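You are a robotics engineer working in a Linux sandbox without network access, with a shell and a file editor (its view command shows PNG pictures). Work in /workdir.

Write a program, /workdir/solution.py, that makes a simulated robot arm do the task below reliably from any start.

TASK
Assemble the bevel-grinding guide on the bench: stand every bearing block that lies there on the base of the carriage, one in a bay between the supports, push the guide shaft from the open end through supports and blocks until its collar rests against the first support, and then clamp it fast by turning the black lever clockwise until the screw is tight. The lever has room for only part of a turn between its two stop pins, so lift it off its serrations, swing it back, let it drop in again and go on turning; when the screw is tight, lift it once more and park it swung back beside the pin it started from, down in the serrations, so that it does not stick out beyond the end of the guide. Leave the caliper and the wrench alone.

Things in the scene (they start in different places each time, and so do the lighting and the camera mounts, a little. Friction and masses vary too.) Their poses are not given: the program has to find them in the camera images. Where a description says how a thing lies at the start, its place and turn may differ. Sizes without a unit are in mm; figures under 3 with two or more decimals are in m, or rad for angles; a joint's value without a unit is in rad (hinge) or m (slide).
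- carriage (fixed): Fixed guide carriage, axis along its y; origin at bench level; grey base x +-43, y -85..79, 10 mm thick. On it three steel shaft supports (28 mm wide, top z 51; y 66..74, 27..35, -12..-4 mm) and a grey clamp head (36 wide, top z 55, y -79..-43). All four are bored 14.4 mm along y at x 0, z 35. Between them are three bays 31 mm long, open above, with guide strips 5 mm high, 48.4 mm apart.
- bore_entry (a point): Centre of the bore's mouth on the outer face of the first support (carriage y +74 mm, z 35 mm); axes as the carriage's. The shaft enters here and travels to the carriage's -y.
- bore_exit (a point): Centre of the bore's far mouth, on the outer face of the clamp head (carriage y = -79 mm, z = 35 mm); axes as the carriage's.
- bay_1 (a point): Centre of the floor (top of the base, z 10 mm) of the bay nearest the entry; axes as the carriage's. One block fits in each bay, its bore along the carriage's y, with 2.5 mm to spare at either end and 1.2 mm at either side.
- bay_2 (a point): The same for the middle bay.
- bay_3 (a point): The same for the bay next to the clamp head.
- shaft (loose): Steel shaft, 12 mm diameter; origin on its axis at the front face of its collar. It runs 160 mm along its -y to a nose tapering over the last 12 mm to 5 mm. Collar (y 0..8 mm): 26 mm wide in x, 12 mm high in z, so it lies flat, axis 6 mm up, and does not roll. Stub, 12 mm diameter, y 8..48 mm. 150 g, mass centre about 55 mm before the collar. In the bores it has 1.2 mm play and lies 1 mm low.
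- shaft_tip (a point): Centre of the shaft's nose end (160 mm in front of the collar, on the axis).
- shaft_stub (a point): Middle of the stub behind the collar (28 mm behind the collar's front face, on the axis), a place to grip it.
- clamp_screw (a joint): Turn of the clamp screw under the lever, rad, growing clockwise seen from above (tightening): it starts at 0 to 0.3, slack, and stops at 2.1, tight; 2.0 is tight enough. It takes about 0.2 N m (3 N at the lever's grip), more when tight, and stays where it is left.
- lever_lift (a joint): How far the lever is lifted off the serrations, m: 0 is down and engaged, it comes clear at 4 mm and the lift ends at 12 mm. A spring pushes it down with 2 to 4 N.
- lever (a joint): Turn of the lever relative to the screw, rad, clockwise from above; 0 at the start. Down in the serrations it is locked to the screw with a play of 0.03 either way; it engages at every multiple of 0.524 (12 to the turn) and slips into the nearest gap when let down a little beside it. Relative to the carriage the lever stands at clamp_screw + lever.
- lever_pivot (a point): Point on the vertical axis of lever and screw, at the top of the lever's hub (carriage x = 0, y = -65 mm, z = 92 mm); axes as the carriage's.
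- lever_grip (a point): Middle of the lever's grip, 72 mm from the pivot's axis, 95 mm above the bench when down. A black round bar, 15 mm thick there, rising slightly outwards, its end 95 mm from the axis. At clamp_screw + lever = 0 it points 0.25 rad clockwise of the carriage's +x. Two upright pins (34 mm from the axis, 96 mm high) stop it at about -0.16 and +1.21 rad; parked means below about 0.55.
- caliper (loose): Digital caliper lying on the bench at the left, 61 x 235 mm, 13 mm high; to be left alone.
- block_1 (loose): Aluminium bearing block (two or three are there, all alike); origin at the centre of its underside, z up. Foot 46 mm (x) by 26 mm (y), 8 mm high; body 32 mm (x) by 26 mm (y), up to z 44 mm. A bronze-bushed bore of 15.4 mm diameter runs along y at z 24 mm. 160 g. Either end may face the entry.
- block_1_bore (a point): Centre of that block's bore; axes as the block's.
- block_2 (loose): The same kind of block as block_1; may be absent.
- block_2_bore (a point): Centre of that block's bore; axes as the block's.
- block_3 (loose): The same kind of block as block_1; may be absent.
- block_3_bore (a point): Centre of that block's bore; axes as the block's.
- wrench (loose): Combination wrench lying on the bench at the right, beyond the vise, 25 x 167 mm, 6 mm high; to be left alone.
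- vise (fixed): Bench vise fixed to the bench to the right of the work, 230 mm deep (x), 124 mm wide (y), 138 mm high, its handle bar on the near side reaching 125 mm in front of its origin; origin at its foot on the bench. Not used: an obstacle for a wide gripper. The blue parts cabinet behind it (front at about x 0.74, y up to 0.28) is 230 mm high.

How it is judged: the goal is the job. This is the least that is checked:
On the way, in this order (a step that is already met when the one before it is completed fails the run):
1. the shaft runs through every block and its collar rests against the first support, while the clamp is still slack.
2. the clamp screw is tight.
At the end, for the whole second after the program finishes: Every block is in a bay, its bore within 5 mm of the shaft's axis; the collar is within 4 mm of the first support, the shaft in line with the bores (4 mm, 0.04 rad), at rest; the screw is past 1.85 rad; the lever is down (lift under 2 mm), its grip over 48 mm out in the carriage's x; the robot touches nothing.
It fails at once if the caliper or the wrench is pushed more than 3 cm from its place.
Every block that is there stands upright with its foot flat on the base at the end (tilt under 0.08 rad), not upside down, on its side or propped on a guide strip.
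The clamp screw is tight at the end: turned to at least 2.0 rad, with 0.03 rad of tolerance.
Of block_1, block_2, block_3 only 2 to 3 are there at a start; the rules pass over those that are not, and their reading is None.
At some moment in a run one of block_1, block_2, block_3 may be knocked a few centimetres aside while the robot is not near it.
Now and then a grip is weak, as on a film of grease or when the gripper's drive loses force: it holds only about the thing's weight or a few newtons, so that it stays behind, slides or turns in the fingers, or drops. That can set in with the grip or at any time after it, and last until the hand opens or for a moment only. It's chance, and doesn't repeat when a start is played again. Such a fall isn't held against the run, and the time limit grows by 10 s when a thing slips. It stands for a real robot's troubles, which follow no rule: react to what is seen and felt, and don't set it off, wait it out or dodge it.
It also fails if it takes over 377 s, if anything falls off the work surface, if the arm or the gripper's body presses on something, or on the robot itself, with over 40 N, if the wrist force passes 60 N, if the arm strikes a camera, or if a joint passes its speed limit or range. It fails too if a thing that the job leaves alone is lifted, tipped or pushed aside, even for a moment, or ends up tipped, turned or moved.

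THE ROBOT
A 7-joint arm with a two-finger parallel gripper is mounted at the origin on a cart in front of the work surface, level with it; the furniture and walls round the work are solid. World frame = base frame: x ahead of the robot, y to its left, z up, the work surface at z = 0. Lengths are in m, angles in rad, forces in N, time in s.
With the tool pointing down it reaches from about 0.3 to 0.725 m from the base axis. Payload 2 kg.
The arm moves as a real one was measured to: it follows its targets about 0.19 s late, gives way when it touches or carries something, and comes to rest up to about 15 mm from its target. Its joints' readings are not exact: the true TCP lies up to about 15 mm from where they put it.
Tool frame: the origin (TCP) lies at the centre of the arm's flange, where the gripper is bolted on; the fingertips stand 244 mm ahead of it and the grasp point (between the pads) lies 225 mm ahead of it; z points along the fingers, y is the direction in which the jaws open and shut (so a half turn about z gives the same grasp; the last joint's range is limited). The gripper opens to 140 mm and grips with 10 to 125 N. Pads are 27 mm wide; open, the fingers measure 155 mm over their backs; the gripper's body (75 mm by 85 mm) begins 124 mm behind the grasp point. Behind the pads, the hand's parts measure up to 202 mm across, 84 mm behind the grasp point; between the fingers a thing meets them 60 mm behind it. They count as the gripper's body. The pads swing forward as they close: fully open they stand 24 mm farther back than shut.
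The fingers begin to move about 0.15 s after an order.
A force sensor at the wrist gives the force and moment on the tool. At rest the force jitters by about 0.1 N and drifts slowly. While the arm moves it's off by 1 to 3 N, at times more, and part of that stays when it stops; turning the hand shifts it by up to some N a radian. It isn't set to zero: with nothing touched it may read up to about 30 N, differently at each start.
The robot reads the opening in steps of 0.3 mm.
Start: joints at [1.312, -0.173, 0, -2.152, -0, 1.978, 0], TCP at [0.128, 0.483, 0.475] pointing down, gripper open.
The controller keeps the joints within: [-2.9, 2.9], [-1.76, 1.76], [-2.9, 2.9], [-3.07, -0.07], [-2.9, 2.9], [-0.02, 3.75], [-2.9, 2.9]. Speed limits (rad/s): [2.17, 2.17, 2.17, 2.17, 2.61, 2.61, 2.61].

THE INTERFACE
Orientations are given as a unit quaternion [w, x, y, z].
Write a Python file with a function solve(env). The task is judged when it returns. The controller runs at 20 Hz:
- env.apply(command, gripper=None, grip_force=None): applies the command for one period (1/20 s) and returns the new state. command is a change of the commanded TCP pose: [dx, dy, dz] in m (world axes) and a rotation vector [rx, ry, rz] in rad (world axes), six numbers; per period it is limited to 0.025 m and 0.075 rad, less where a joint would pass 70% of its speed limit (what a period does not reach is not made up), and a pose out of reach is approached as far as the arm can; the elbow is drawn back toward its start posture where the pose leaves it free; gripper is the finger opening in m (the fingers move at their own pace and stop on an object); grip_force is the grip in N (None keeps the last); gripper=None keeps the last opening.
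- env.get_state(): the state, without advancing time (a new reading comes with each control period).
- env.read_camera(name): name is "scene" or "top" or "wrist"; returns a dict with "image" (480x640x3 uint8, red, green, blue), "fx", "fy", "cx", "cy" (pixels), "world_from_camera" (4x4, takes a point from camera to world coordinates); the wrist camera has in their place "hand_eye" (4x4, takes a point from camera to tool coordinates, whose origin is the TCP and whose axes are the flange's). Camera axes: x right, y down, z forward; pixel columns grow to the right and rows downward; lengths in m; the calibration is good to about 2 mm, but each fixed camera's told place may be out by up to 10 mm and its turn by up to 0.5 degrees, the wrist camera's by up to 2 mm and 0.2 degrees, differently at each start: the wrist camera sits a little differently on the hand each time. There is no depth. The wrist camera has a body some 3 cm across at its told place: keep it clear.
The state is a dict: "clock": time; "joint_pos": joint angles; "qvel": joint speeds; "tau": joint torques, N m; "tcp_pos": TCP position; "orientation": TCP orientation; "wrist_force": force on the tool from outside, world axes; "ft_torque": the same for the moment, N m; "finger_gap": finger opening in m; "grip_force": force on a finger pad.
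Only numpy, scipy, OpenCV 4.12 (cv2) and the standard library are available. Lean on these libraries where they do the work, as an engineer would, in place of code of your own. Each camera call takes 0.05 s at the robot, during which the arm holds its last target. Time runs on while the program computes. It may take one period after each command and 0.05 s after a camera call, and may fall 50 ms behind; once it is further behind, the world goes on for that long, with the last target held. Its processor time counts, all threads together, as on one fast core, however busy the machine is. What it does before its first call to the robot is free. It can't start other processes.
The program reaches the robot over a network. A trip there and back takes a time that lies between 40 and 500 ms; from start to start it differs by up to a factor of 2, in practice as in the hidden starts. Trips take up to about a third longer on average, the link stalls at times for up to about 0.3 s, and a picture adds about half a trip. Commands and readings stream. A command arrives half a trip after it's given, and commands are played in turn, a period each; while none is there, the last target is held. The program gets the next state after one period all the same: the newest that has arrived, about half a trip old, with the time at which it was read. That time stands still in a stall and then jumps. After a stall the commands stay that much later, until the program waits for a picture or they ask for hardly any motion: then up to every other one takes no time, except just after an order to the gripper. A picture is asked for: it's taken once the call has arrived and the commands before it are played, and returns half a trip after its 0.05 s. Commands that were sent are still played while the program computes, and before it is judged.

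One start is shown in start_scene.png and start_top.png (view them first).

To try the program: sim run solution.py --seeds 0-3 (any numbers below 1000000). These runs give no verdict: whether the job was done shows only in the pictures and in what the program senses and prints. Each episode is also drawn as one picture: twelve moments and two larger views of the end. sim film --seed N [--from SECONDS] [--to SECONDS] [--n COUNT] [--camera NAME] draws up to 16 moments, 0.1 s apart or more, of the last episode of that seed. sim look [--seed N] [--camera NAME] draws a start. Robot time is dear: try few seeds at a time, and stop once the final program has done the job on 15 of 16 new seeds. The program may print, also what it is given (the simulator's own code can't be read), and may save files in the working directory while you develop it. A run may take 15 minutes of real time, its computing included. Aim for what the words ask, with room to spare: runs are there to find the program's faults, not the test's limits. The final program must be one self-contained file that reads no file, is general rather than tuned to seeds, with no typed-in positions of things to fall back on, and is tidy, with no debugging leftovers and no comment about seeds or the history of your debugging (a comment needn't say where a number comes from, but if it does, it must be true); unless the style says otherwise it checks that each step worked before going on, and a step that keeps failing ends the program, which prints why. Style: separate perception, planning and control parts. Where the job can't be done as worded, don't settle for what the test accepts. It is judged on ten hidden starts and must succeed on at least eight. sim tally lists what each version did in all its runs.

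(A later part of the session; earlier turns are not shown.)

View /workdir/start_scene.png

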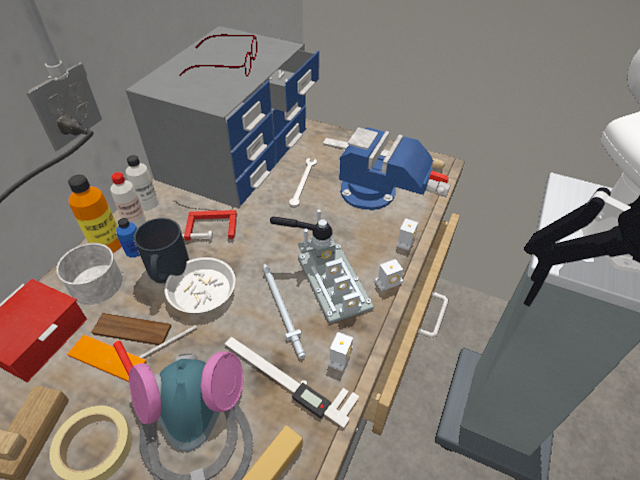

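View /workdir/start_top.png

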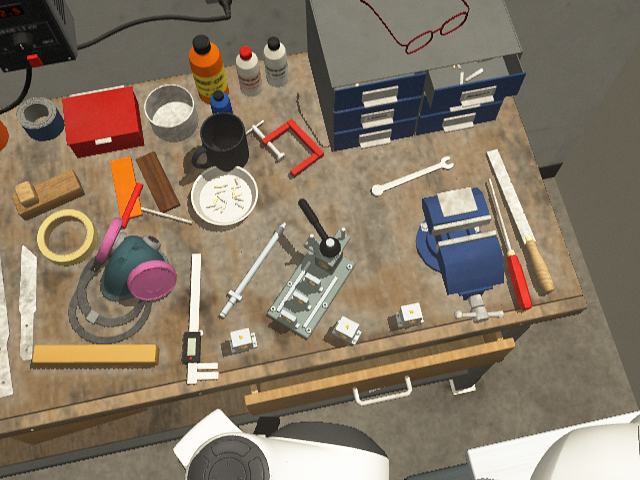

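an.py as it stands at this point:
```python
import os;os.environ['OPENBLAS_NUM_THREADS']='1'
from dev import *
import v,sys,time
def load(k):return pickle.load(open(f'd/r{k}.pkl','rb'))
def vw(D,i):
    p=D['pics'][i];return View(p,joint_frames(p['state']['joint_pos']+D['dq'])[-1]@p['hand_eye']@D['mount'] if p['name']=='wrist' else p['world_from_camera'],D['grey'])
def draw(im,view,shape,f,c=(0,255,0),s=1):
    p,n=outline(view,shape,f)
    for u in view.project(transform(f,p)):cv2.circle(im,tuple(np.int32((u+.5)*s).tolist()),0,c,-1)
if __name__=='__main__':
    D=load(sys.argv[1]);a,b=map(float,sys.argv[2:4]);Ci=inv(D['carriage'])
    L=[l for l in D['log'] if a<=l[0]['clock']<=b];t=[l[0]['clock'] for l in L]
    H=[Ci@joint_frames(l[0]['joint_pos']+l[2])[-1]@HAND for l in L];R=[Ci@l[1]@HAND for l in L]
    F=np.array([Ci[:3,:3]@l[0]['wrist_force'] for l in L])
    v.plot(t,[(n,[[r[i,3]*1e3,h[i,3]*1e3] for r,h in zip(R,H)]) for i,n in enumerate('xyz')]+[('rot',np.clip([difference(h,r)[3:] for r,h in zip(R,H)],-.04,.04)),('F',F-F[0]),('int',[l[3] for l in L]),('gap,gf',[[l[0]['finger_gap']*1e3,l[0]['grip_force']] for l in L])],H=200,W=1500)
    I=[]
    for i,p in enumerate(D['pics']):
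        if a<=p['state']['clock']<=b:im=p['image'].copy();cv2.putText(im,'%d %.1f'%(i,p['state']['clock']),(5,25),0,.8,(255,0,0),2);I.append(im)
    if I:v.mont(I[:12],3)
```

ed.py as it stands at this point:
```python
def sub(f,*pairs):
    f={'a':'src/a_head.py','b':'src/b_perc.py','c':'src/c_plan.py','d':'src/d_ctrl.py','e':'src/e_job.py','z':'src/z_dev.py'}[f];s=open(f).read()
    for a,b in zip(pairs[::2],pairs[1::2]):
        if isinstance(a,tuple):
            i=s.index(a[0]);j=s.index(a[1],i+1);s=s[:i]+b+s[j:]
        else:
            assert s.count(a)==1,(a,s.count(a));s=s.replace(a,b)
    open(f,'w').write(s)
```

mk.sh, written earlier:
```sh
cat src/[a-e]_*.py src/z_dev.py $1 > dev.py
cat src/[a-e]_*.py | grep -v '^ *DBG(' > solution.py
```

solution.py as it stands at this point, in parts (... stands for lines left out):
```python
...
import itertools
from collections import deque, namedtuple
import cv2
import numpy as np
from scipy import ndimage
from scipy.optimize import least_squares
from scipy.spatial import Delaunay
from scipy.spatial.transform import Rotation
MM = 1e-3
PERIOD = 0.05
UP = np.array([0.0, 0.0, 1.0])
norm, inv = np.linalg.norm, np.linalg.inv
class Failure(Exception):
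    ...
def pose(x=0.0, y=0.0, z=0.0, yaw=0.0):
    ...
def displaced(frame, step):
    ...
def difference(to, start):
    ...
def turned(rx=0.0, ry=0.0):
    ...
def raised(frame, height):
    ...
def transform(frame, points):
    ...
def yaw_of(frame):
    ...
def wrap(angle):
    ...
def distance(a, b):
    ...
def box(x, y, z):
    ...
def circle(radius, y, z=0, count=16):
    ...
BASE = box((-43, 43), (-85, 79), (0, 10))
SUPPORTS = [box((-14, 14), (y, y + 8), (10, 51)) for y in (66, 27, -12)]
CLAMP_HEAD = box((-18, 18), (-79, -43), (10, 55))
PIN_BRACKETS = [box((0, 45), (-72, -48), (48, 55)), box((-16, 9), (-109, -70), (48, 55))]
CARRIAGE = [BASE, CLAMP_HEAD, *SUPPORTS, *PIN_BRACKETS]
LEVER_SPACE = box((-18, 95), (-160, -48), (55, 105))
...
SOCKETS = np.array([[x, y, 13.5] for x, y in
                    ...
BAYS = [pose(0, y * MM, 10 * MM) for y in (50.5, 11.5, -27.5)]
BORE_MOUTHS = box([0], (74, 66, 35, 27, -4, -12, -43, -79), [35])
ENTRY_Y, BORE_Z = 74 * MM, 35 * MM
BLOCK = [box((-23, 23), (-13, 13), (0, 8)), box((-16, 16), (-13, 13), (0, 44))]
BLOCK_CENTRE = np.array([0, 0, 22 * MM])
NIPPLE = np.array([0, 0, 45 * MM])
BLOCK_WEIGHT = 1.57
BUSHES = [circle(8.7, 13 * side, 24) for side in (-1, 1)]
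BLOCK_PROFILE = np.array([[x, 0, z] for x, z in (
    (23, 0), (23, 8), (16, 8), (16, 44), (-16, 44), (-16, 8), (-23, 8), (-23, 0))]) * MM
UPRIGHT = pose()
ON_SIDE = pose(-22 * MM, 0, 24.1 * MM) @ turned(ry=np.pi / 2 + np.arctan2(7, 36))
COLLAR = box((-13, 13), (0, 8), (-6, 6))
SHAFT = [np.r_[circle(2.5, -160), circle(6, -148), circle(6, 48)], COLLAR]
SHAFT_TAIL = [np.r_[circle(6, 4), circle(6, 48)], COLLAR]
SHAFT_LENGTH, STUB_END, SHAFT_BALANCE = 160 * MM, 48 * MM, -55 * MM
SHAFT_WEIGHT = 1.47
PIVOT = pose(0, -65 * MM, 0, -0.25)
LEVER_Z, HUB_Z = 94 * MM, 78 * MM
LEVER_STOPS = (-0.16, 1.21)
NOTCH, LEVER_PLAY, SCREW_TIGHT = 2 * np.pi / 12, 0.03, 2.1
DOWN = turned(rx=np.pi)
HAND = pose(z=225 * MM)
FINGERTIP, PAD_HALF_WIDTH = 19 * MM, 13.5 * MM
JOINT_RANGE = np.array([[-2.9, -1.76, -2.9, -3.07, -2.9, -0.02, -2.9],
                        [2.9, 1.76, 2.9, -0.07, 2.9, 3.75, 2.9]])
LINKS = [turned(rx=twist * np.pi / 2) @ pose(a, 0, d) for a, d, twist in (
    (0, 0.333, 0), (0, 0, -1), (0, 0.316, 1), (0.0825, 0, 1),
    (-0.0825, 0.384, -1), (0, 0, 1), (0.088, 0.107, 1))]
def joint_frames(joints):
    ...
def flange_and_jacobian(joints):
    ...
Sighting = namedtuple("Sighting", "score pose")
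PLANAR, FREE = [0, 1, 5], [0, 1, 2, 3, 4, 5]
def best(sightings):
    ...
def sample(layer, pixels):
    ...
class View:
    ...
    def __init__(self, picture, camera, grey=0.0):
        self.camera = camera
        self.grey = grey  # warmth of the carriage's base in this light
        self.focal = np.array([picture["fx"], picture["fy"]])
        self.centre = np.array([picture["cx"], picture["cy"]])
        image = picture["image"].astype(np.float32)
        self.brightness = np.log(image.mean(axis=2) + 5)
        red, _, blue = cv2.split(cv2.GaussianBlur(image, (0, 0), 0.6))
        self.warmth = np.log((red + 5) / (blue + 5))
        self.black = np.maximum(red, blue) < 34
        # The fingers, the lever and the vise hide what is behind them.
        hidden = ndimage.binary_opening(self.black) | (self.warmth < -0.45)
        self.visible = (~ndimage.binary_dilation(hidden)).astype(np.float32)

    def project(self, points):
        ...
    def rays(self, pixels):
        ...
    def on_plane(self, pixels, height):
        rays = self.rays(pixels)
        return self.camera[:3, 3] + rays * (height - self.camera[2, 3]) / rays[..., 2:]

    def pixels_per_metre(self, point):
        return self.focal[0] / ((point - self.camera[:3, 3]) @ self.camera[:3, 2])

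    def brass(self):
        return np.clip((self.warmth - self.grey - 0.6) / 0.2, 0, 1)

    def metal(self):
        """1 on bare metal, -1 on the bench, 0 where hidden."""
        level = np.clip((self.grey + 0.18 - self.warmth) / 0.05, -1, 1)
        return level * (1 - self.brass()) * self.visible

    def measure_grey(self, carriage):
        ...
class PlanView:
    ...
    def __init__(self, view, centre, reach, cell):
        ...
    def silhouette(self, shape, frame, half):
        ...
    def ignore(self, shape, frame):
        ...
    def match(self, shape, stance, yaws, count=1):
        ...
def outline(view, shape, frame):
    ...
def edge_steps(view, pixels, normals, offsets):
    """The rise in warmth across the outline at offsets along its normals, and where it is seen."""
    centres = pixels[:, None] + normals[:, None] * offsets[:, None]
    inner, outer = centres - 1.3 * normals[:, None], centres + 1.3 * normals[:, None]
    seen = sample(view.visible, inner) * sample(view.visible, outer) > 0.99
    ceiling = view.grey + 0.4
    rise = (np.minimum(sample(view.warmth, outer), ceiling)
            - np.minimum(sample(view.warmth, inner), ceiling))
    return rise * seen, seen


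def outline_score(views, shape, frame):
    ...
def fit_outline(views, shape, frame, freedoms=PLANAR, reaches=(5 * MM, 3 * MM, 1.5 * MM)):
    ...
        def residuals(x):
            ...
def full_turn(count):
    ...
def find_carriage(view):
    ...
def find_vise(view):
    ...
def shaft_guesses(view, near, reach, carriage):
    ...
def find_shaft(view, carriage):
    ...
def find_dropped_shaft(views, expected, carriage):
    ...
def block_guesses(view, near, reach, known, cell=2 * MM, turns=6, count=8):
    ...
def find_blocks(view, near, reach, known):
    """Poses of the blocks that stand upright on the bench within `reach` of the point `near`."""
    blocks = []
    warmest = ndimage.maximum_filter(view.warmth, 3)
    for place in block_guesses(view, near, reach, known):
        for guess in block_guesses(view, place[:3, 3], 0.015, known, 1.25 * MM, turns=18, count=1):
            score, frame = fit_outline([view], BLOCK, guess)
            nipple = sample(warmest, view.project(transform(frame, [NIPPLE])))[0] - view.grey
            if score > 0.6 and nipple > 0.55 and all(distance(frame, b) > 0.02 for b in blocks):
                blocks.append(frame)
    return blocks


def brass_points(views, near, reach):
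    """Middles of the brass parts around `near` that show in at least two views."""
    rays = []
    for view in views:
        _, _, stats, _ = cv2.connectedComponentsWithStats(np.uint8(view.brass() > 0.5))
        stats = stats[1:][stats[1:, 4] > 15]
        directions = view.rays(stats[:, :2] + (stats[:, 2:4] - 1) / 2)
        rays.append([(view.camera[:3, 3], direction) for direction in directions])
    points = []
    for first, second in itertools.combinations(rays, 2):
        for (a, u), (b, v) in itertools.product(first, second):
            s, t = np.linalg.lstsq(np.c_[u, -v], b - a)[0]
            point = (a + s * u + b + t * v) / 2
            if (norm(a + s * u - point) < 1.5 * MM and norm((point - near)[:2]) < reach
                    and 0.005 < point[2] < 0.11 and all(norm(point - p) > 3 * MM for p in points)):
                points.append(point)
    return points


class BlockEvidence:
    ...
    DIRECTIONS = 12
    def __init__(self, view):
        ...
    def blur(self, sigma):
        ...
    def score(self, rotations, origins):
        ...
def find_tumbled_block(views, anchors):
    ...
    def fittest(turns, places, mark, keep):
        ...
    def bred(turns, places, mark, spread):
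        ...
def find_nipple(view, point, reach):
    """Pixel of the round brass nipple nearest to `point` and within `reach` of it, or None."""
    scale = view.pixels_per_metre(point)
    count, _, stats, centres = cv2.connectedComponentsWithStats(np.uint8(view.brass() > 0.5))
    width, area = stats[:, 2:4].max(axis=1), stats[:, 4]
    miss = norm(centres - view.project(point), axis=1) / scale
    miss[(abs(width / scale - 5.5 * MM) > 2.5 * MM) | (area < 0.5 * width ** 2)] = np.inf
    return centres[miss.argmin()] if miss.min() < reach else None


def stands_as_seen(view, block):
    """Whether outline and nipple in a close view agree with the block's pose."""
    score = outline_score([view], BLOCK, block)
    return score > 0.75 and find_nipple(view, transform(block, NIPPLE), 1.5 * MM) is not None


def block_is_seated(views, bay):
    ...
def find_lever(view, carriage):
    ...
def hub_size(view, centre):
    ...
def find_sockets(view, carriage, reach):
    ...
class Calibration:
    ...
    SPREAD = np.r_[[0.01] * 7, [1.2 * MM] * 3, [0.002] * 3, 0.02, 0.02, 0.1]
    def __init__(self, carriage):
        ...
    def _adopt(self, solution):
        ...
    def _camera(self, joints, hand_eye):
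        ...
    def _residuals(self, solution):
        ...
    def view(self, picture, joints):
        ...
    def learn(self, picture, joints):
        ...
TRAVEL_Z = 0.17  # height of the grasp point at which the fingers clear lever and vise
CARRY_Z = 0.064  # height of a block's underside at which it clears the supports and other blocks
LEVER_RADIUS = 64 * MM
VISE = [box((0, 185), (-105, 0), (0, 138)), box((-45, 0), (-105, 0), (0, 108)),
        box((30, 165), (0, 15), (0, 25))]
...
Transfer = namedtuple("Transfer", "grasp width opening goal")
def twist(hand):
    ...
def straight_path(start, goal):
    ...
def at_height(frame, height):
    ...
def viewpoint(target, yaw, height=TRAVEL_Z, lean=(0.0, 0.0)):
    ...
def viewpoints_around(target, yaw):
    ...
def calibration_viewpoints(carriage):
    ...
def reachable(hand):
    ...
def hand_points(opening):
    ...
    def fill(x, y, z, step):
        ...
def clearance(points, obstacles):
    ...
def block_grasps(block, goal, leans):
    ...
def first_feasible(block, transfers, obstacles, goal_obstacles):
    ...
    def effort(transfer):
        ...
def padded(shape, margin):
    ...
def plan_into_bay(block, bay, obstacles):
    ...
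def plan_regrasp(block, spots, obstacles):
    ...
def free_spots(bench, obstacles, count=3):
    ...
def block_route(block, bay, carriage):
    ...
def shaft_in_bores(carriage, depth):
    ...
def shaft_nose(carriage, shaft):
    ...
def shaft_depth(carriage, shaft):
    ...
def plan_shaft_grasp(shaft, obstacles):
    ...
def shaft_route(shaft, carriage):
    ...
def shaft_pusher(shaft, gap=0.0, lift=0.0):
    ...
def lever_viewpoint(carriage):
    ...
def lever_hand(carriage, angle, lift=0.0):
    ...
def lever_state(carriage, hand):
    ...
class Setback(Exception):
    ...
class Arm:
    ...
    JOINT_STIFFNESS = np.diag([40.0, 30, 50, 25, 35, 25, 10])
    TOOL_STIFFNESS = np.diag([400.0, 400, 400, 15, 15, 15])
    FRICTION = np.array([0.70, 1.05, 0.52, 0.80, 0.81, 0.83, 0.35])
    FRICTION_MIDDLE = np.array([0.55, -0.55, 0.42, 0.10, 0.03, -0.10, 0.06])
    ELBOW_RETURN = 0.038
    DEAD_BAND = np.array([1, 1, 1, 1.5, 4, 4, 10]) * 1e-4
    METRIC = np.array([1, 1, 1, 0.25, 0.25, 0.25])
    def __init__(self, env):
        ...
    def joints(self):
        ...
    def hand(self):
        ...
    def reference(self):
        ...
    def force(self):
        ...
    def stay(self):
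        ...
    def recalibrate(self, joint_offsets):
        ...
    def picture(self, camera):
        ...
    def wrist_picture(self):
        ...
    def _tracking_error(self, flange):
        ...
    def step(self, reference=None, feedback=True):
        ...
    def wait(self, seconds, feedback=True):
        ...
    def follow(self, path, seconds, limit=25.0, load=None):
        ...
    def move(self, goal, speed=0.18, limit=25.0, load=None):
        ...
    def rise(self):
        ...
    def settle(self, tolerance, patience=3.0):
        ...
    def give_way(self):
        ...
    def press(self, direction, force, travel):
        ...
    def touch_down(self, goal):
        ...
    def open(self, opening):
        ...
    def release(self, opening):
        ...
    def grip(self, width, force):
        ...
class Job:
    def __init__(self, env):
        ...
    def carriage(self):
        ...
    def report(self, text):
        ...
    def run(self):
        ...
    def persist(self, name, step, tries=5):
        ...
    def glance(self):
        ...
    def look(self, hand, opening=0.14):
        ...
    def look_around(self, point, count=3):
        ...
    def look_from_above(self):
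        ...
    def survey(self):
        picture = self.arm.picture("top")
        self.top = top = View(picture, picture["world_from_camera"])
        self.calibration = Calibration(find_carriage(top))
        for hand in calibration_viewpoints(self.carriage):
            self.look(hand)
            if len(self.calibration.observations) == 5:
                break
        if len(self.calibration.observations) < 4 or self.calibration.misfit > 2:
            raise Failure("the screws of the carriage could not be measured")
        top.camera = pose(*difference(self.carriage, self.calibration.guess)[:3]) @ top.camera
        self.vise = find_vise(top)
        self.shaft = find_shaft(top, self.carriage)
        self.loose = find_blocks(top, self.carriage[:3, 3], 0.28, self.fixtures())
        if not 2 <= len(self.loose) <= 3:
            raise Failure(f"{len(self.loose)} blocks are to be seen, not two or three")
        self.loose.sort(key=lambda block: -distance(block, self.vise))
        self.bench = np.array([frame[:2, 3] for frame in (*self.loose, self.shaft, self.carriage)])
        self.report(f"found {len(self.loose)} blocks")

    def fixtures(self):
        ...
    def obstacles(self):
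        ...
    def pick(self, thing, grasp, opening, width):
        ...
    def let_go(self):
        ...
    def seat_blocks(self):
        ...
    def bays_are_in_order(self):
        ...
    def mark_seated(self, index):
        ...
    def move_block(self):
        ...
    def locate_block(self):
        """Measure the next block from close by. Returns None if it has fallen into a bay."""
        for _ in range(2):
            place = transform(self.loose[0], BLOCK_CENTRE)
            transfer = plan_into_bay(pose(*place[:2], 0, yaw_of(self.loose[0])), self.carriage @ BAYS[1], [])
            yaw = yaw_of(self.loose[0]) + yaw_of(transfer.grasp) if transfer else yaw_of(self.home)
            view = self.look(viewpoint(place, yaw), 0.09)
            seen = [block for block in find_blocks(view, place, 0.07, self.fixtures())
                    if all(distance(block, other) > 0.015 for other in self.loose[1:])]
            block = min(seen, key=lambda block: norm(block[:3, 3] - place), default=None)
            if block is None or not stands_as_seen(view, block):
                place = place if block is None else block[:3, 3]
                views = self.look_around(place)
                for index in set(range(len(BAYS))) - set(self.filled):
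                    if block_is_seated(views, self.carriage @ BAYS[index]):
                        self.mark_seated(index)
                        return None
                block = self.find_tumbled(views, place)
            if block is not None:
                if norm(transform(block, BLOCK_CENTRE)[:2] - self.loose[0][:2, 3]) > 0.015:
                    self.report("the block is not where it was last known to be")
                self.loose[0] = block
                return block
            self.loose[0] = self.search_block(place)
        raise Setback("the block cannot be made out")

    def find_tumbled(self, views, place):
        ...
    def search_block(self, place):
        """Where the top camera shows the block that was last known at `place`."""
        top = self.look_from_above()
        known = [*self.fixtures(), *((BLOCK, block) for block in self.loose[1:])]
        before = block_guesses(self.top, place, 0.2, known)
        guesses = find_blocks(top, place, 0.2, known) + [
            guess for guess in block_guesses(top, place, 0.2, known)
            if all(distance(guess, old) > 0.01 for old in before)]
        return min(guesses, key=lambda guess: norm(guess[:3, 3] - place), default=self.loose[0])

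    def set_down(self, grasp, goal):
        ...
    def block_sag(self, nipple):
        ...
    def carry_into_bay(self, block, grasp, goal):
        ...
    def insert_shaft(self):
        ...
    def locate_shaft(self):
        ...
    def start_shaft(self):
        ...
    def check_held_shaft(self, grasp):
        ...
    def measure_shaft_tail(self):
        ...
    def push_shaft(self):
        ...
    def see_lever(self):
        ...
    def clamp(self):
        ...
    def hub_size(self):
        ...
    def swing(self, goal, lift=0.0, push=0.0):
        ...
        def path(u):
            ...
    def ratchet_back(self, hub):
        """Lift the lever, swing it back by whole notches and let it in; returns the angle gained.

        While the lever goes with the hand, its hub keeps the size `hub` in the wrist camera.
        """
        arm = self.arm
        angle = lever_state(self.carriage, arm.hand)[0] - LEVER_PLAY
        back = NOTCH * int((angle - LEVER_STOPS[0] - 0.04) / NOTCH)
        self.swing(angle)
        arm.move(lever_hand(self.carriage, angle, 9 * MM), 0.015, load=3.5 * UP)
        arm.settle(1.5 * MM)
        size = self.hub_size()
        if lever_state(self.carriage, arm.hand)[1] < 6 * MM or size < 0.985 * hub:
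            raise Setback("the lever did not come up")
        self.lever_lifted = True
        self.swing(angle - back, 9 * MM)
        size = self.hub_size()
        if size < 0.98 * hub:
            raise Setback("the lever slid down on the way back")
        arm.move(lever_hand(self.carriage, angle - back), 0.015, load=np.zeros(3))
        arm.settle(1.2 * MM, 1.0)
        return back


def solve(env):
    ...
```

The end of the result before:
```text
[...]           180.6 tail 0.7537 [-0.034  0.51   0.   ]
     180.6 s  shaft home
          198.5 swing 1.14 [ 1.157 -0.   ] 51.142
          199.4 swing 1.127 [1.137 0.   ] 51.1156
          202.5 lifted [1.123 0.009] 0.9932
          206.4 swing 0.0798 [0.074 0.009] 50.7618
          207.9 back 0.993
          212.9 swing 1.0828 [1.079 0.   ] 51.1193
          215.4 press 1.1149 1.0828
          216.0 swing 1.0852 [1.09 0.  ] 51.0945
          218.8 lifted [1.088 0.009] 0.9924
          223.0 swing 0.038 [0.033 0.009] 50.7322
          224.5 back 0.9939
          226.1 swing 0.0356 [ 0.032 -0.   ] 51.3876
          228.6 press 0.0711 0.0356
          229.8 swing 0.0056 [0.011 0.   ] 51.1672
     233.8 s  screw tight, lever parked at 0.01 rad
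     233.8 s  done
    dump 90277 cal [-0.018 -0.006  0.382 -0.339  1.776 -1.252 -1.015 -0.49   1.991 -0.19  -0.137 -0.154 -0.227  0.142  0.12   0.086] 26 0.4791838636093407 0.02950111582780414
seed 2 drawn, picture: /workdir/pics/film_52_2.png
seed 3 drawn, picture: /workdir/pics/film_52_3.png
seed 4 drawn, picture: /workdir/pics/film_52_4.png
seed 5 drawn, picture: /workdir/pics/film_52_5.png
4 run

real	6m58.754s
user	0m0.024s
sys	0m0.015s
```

```bash
cd /workdir; cat > t7.py <<'E'
from an import *
def at(D,t):return int(np.argmin([abs(p['state']['clock']-t) for p in D['pics']]))
def crop(D,i,pt,shape=None,f=None):
    V=vw(D,i);u=V.project(np.array(pt)).astype(int);im=cv2.resize(D['pics'][i]['image'],None,fx=4,fy=4,interpolation=cv2.INTER_CUBIC)
    w=cv2.resize(cv2.applyColorMap(np.clip((V.warmth-V.grey+.1)*250,0,255).astype('u1'),cv2.COLORMAP_TURBO)[...,::-1],None,fx=4,fy=4)
    if shape:draw(im,V,shape,f,s=4);draw(w,V,shape,f,(0,0,0),s=4)
    return np.vstack([cv2.getRectSubPix(a,(360,360),(int(u[0]*4),int(u[1]*4))) for a in(im,w)])
if __name__=='__main__':
    o=[]
    for k,t,p in((33827,21.2,(.482,.479)),(33827,48.3,(.47,.385)),(90277,50.3,(.39,.222))):
        D=load(k);i=at(D,t);b=find_blocks(vw(D,i),p,.03,[])[0];o.append(crop(D,i,transform(b,NIPPLE),BLOCK,b))
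    o.append(crop(D,at(D,99.9),transform(D['carriage']@BAYS[1],NIPPLE)))
    D=load(33827);o.append(crop(D,at(D,56.4),(.47,.385,.045)))
    v.mont(o,5)
    D=load(31595);v.mont([D['pics'][at(D,t)]['image'] for t in(0,49,64)],3,'p.png')
E
python3 t7.py
```

View /workdir/m.png

View /workdir/p.png

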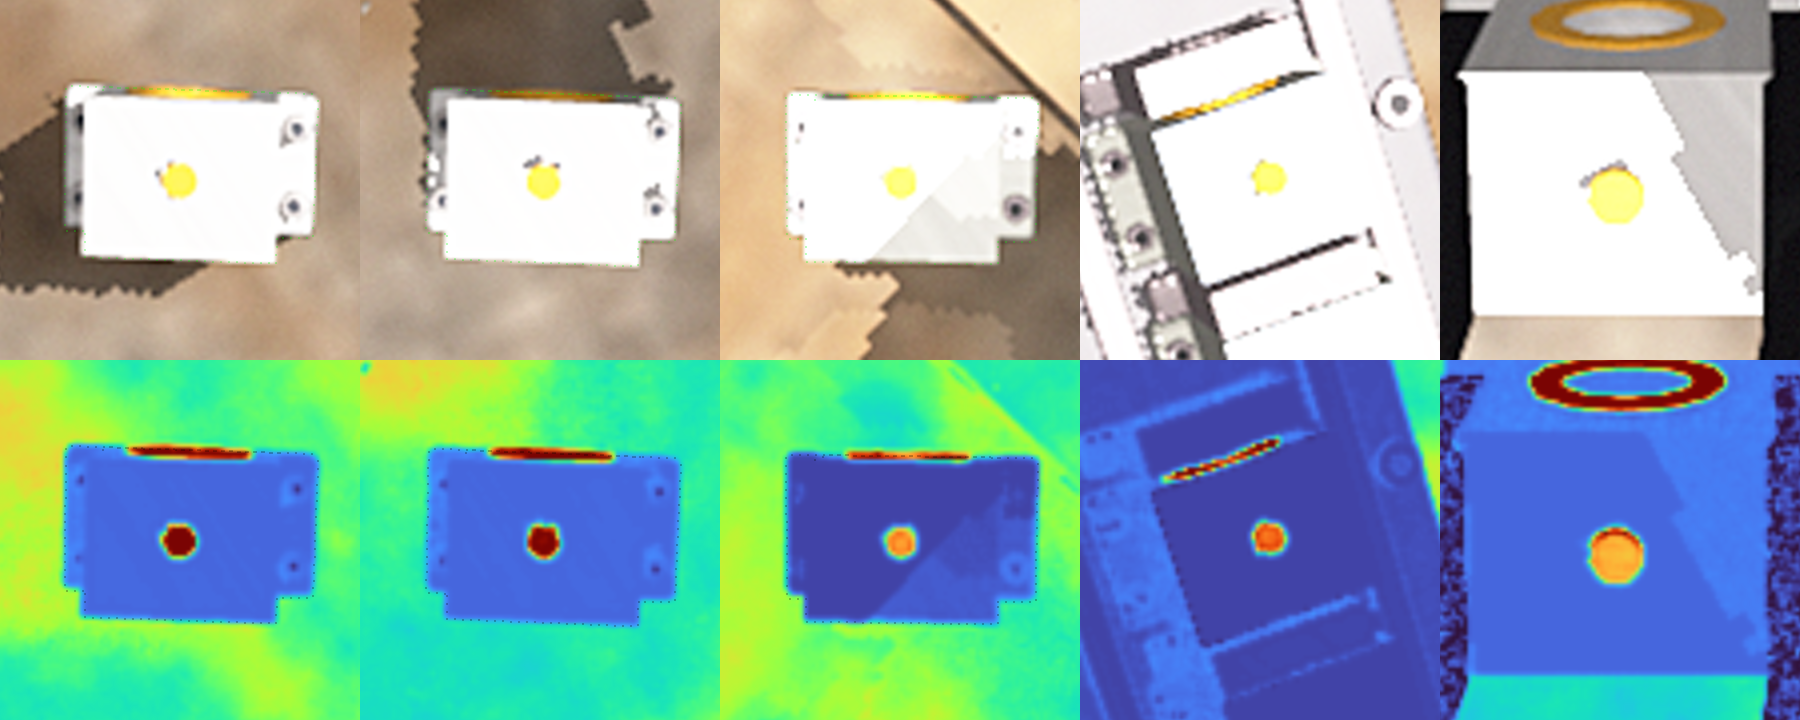

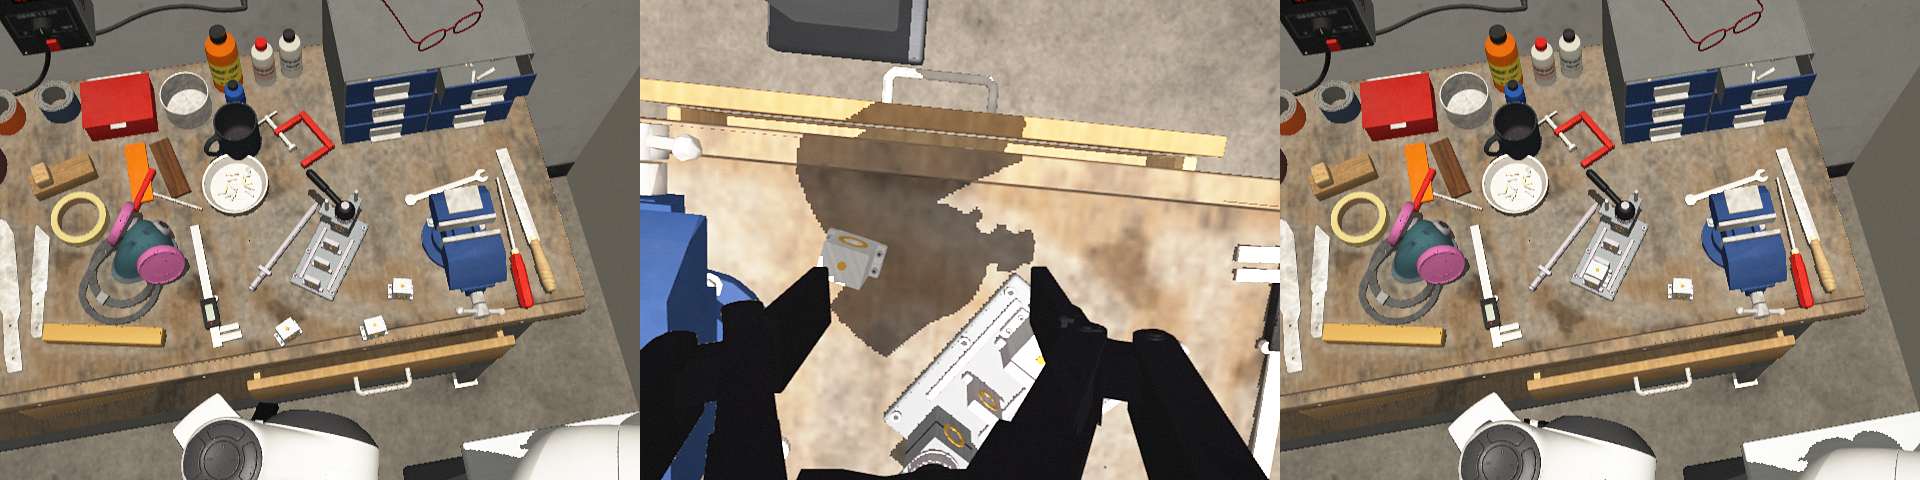

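```bash
cd /workdir; sim film --seed 3 --from 0 --to 48 --n 16 --camera top; sim tally
```

```text
picture: /workdir/pics/part_0_3.png
version 1, p0.py: 1 runs, on seeds 0; peak wrist force 0 N, highest fall 0 mm, largest shift of a thing to be left alone 0 mm
version 2, p1.py: 1 runs, on seeds 0; peak wrist force 1 N, highest fall 850 mm, largest shift of a thing to be left alone 0 mm
version 3, p2.py: 24 runs, on seeds 0-23; peak wrist force 0 N, highest fall 0 mm, largest shift of a thing to be left alone 0 mm
version 4, p2.py: 20 runs, on seeds 0-19; peak wrist force 0 N, highest fall 0 mm, largest shift of a thing to be left alone 0 mm
version 5, dev.py: 1 runs, on seeds 1; peak wrist force 5 N, highest fall 0 mm, largest shift of a thing to be left alone 0 mm
version 6, dev.py: 1 runs, on seeds 1; peak wrist force 12 N, highest fall 0 mm, largest shift of a thing to be left alone 0 mm
version 7, dev.py: 4 runs, on seeds 2-5; peak wrist force 13 N, highest fall 792 mm, largest shift of a thing to be left alone 0 mm
The program as it stands hasn't run.
```

View /workdir/pics/part_0_3.png

View /workdir/pics/film_2_0.png

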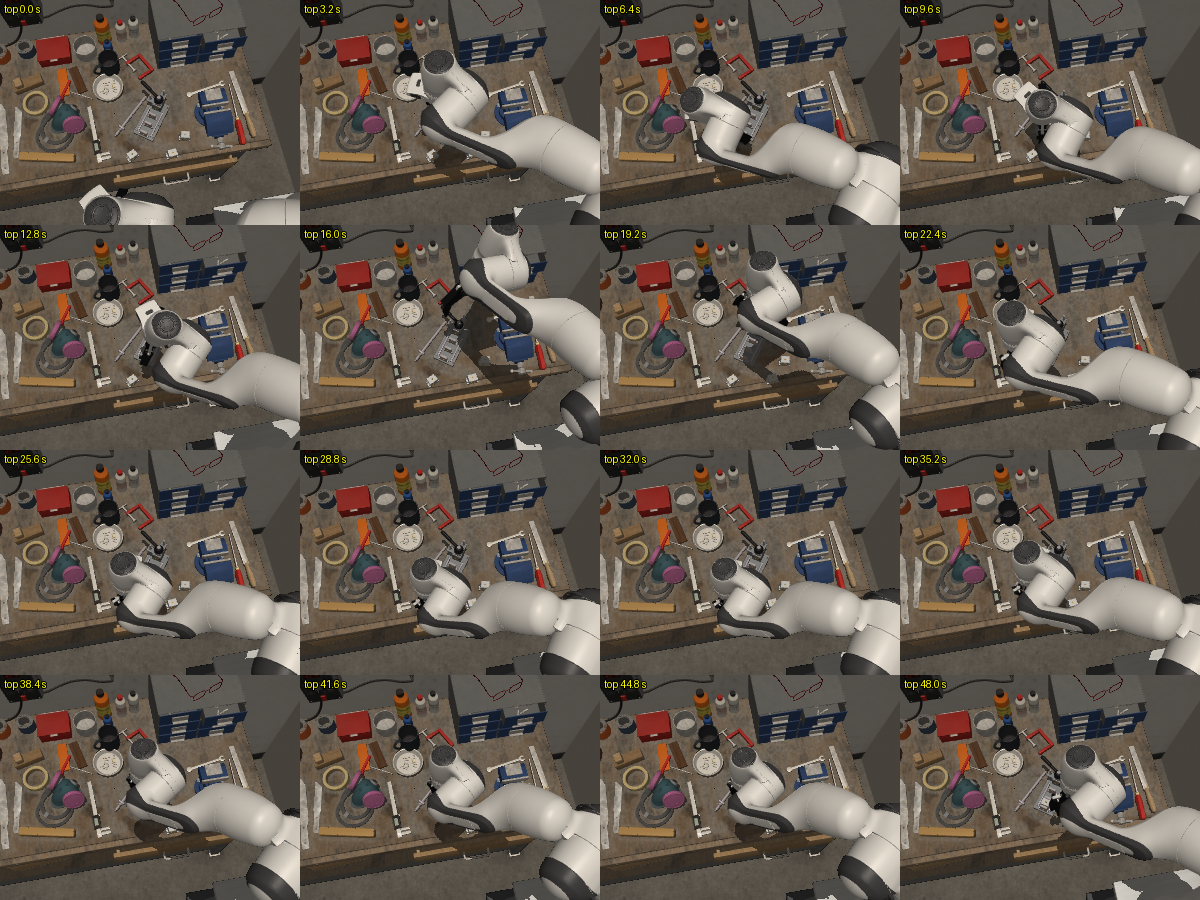

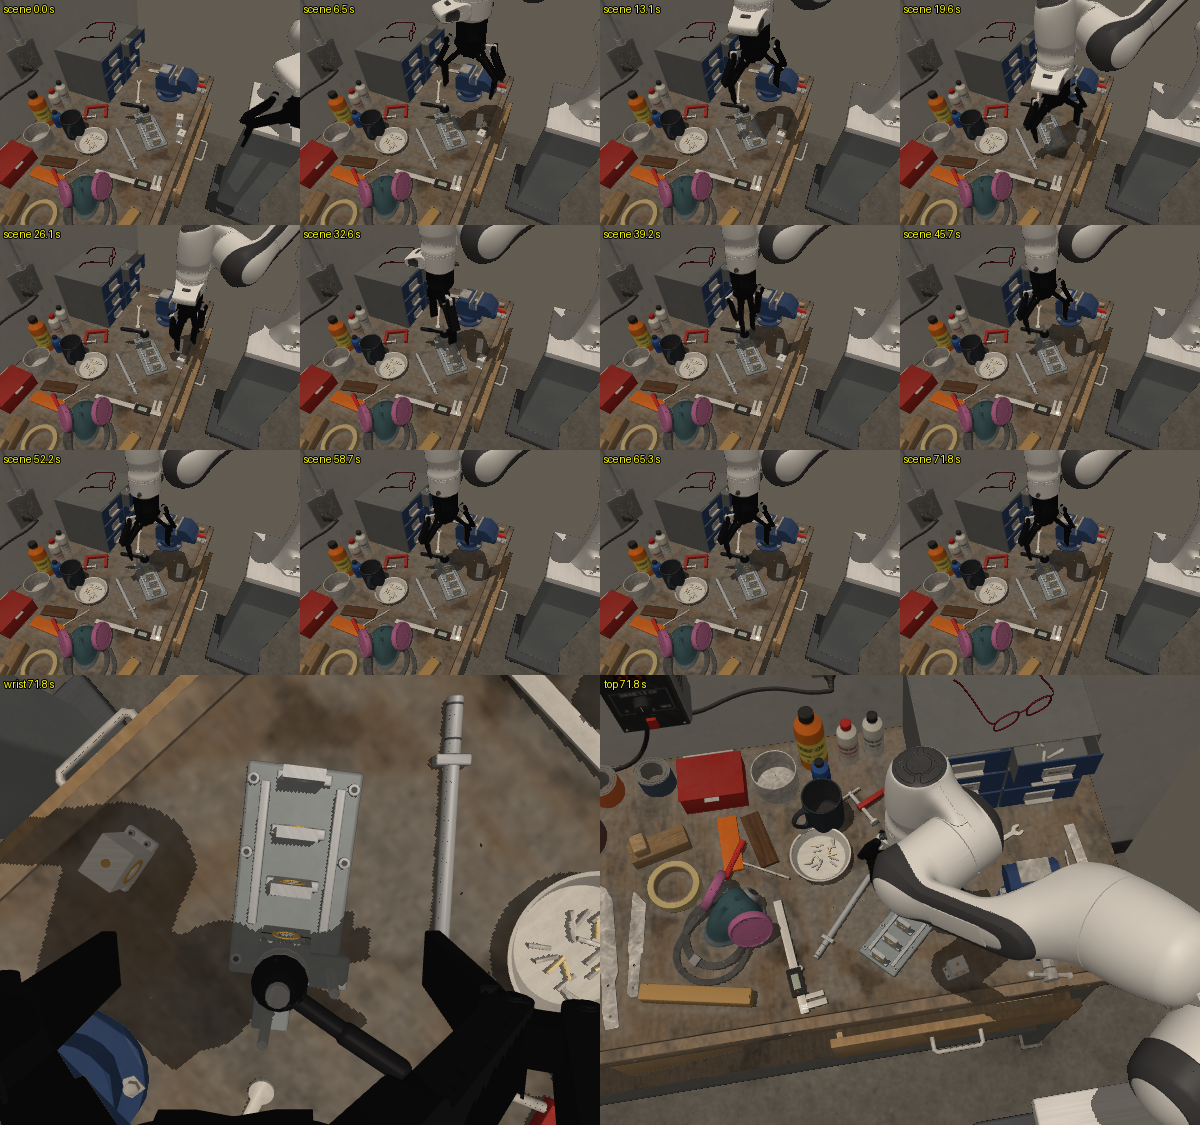

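```bash
cd /workdir; python3 - <<'E'
from ed import sub
sub('b','red, _, blue = cv2.split','red, green, blue = cv2.split',
'''        self.black =''','''        # Where red is overexposed, green still tells brass from other metal.
        from_green = 2 * np.log((green + 5) / (blue + 5)) * (red > 240)
        self.yellowness = np.maximum(self.warmth, from_green)
        self.black =''',
'np.clip((self.warmth - self.grey - 0.6) / 0.2, 0, 1)','self.yellowness > self.grey + level',
'def brass(self):','def brass(self, level=0.75):',
'level * (1 - self.brass()) * self.visible','level * ~self.brass() * self.visible',
'''    ceiling = view.grey + 0.4
    rise = (np.minimum(sample(view.warmth, outer), ceiling)
            - np.minimum(sample(view.warmth, inner), ceiling))
    return rise * seen, seen''','''    inside, outside = (sample(view.warmth, at) - view.grey for at in (inner, outer))
    seen &= inside < 0.7  # a bush on the outline gives no edge
    return (np.minimum(outside, 0.4) - np.minimum(inside, 0.4)) * seen, seen''',
'ndimage.maximum_filter(view.warmth, 3)','ndimage.maximum_filter(view.yellowness, 3)',
'''np.uint8(view.brass() > 0.5))
        stats = stats[1:][stats[1:, 4] > 15]''','''np.uint8(view.brass()))
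        size = stats[:, 2:4].max(axis=1) / view.pixels_per_metre(near)
        stats = stats[(stats[:, 4] > 15) & (size < 0.026)]''',
('    count, _, stats, centres =','def stands_as_seen'),'''    for level in (0.5, 0.75, 1.0):
        _, _, stats, centres = cv2.connectedComponentsWithStats(np.uint8(view.brass(level)))
        width, area = stats[:, 2:4].max(axis=1), stats[:, 4]
        miss = norm(centres - view.project(point), axis=1) / scale
        miss[(abs(width / scale - 6 * MM) > 2.5 * MM) | (area < 0.55 * width ** 2)] = np.inf
        if miss.min() < reach:
            return centres[miss.argmin()]
    return None


''','score > 0.75 and find_nipple','score > 0.68 and find_nipple')
sub('e','self.loose.sort(key=lambda block: -distance(block, self.vise))',"self.loose.sort(key=lambda block: block[0, 3])  # those nearest the bench's edge first",
'0.985 * hub','0.978 * hub','0.98 * hub','0.978 * hub','angle, 9 * MM)','angle, 10 * MM)','back, 9 * MM','back, 10 * MM','[1] < 6 * MM','[1] < 7 * MM',
'''        return min(guesses, key=lambda guess: norm(guess[:3, 3] - place), default=self.loose[0])''',
'''        return min(guesses, key=lambda guess: norm(guess[:3, 3] - place), default=self.loose[0])''',
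'raise Setback("the block cannot be made out")','raise Failure("a block is no longer to be found on the bench")')
E
cat > drop.py <<'E'


class TestJob(Job):
    """Opens the fingers for a moment at a random time of some grips."""
    def __init__(self, env):
        super().__init__(env)
        rng = np.random.default_rng(); orig = env.apply; S = dict(t=None, n=0, left={"block": 3, "shaft": 1, "lever": 0})
        def apply(c, g=None, f=None):
            w = self.arm.held_width
            if not w: S["t"] = None
            elif S["t"] is None:
                kind = "block" if w > .02 else "shaft" if w < .0105 else "lever"; S["t"] = 10**6
                if S["left"][kind]:
                    S["left"][kind] -= 1; S["t"] = int(rng.integers(*{"block": (30, 62), "shaft": (20, 45), "lever": (90, 180)}[kind])); S["w"] = w + (.0033 if kind == "block" else .006)
            else:
                S["t"] -= 1
                if S["t"] == 0: S["n"] = 7; DBG("DROP", (inv(self.carriage) @ self.arm.reference)[:3, 3])
            if S["n"]: S["n"] -= 1; g = S["w"]
            return orig(c, g, f)
        env.apply = apply
    def clamp(self): pass
E
sh mk.sh drop.py; time sim run dev.py --seeds 6-9 | grep -v -E ' (sag|swing) '
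```

```text
seed 6: ran (23.26 s, 2.77 s of it while the program computed)
  peaks (forces smoothed over 0.04 s; joint_speed as a share of its limit): {'wrist_N': 1.66, 'joint_speed': 0.59}
  printed:
      16.9 s  found 3 blocks
          20.8 block 0.9987 [0.394 0.342] 0.8257
      20.8 s  the block is not where it was last known to be
      20.8 s  stopped: there is no room to grip a block
    dump 14415 cal [-0.046  0.159  0.492 -0.209  1.742 -1.352 -0.816 -0.707  0.296  1.06   0.012  0.492  0.009 -0.092  0.138 -0.033] 6 0.21397511490898274 -0.06000285135194415
seed 7: ran (186.61 s, 5.27 s of it while the program computed)
  peaks (forces smoothed over 0.04 s; joint_speed as a share of its limit): {'wrist_N': 10.74, 'joint_speed': 0.68}
  printed:
      15.2 s  found 3 blocks
          18.8 block 0.9698 [0.39  0.375] 1.0181
          26.1 inhand [ 0.108 -0.681 -0.   ] 0.03
          30.0 DROP [-0.048  0.138  0.07 ]
      30.9 s  seating a block: it slipped in the fingers
          34.9 block 0.9804 [0.408 0.393] 1.043
      34.9 s  the block is not where it was last known to be
          42.4 inhand [ 0.183 -0.375 -0.   ] 0.0313
          45.8 DROP [-0.001  0.052  0.106]
      46.7 s  seating a block: it slipped in the fingers
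          60.4 seated [-1.185  1.458 -0.21 ] [ 0.045  0.013  0.049 -0.011 -0.092 -0.001]
      60.4 s  block in bay 1
          64.9 block 0.9584 [0.401 0.292] 1.2749
          72.8 inhand [ 0.263 -0.007 -0.   ] 0.03
          75.8 DROP [-0.007  0.015  0.106]
      76.6 s  seating a block: it slipped in the fingers
          79.9 block 0.8272 [0.572 0.38 ] 0.8235
      79.9 s  the block is not where it was last known to be
          87.8 inhand [ 0.302 -0.418 -0.001] 0.03
          98.4 landed [ 0.251 -0.184 -0.235]
      99.5 s  block in bay 2
          102.7 block 1.0 [0.391 0.459] 0.9385
     102.7 s  the block is not where it was last known to be
          110.3 inhand [ 0.351 -0.255 -0.001] 0.03
          122.2 landed [ 0.173 -0.169 -0.098]
     123.4 s  block in bay 3
          131.6 seated [-1.099  1.479 -0.314] [-0.001  0.035 -0.002 -0.035]
          131.6 seated [ 0.406 -0.589 -0.037] [-0.001  0.162 -0.003 -0.158]
          131.6 seated [ 0.246 -0.391  0.118] [ 0.002  0.076  0.001 -0.073]
          134.2 shaft 1.0
          142.8 held 0.9943 [ 0.564 -0.175 -0.002] 51.9558 0.0079
          143.3 DROP [0.096 0.058 0.049]
     143.8 s  inserting the shaft: it slipped in the fingers
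          147.6 shaft 0.8499
          152.1 dropped 0.9557 [ 0.988 -0.157 -0.     0.088  0.157  0.988  0.002  0.117  0.    -0.002  1.     0.006]
          162.6 held 0.9953 [ 0.507 -0.382 -0.001] 51.9573 0.0079
          171.9 started [-0.984 -0.675  0.189 -1.017  0.237  2.498]
          175.6 tail 0.9297 [-1.125 -0.779  0.   ]
          185.1 tail 0.7616 [-0.054  0.109  0.   ]
     185.1 s  shaft home
     185.1 s  done
    dump 22779 cal [-0.025 -0.002  0.464 -0.378  1.749 -1.195 -0.646  0.079  0.657  0.349  0.742  0.189 -0.118 -0.2   -0.023 -0.014] 19 0.43961032873419975 -0.013825713740613529
seed 8: ran (38.23 s, 2.78 s of it while the program computed)
  peaks (forces smoothed over 0.04 s; joint_speed as a share of its limit): {'wrist_N': 4.6, 'joint_speed': 0.58}
  printed:
      16.1 s  found 3 blocks
          19.9 block 0.8585 [0.38  0.459] 1.534
          27.6 inhand [ 0.305 -0.339 -0.001] 0.03
          31.3 DROP [0.    0.05  0.101]
      32.3 s  seating a block: it slipped in the fingers
          35.7 block 0.9957 [0.441 0.267] 1.1483
      35.7 s  the block is not where it was last known to be
      35.7 s  stopped: there is no room to grip a block
    dump 39173 cal [-0.092 -0.106  0.6   -0.462  1.745 -1.212 -0.909  0.469  0.647  0.498  0.727 -0.602 -0.386 -0.055  0.326  0.045] 7 0.30343436620303377 0.10294007406402989
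seed 9: ran (131.61 s, 7.83 s of it while the program computed)
  peaks (forces smoothed over 0.04 s; joint_speed as a share of its limit): {'wrist_N': 3.75, 'joint_speed': 0.69}
  printed:
      18.7 s  found 3 blocks
          24.7 block 0.7957 [0.395 0.161] 0.0209
          34.0 DROP [-0.157  0.06   0.119]
      35.1 s  seating a block: it slipped in the fingers
          50.0 tumbled 1.0 0.8213 [ 0.153 -0.007  0.988 -0.13  -0.988  0.006  0.153  0.091 -0.007 -1.    -0.006  0.013]
      50.0 s  the block is not where it was last known to be
          61.1 DROP [-0.095  0.096  0.119]
      62.2 s  seating a block: it slipped in the fingers
          77.4 tumbled 2.0 0.8216 [-0.974  0.019  0.227 -0.081 -0.228 -0.001 -0.974  0.137 -0.019 -1.     0.005  0.013]
      77.4 s  the block is not where it was last known to be
          91.2 DROP [-0.084  0.098  0.119]
      92.3 s  seating a block: it slipped in the fingers
          108.3 tumbled 0.0 0.0 None
          125.7 tumbled 1.0 0.2474 [-0.899  0.327 -0.293 -0.1   -0.184 -0.887 -0.423  0.132 -0.398 -0.327  0.857  0.067]
     129.8 s  stopped: a block is no longer to be found on the bench
    dump 36678 cal [-0.062 -0.087  0.396 -0.374  1.779 -1.202 -0.854 -0.571  0.275  0.831 -1.074 -0.648 -0.254 -0.55  -0.092  0.062] 22 0.47729218303592885 -0.028021833742660547
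seed 6 drawn, picture: /workdir/pics/film_56_6.png
seed 7 drawn, picture: /workdir/pics/film_56_7.png
seed 8 drawn, picture: /workdir/pics/film_56_8.png
seed 9 drawn, picture: /workdir/pics/film_56_9.png
4 run

real	8m30.094s
user	0m0.054s
sys	0m0.015s
```

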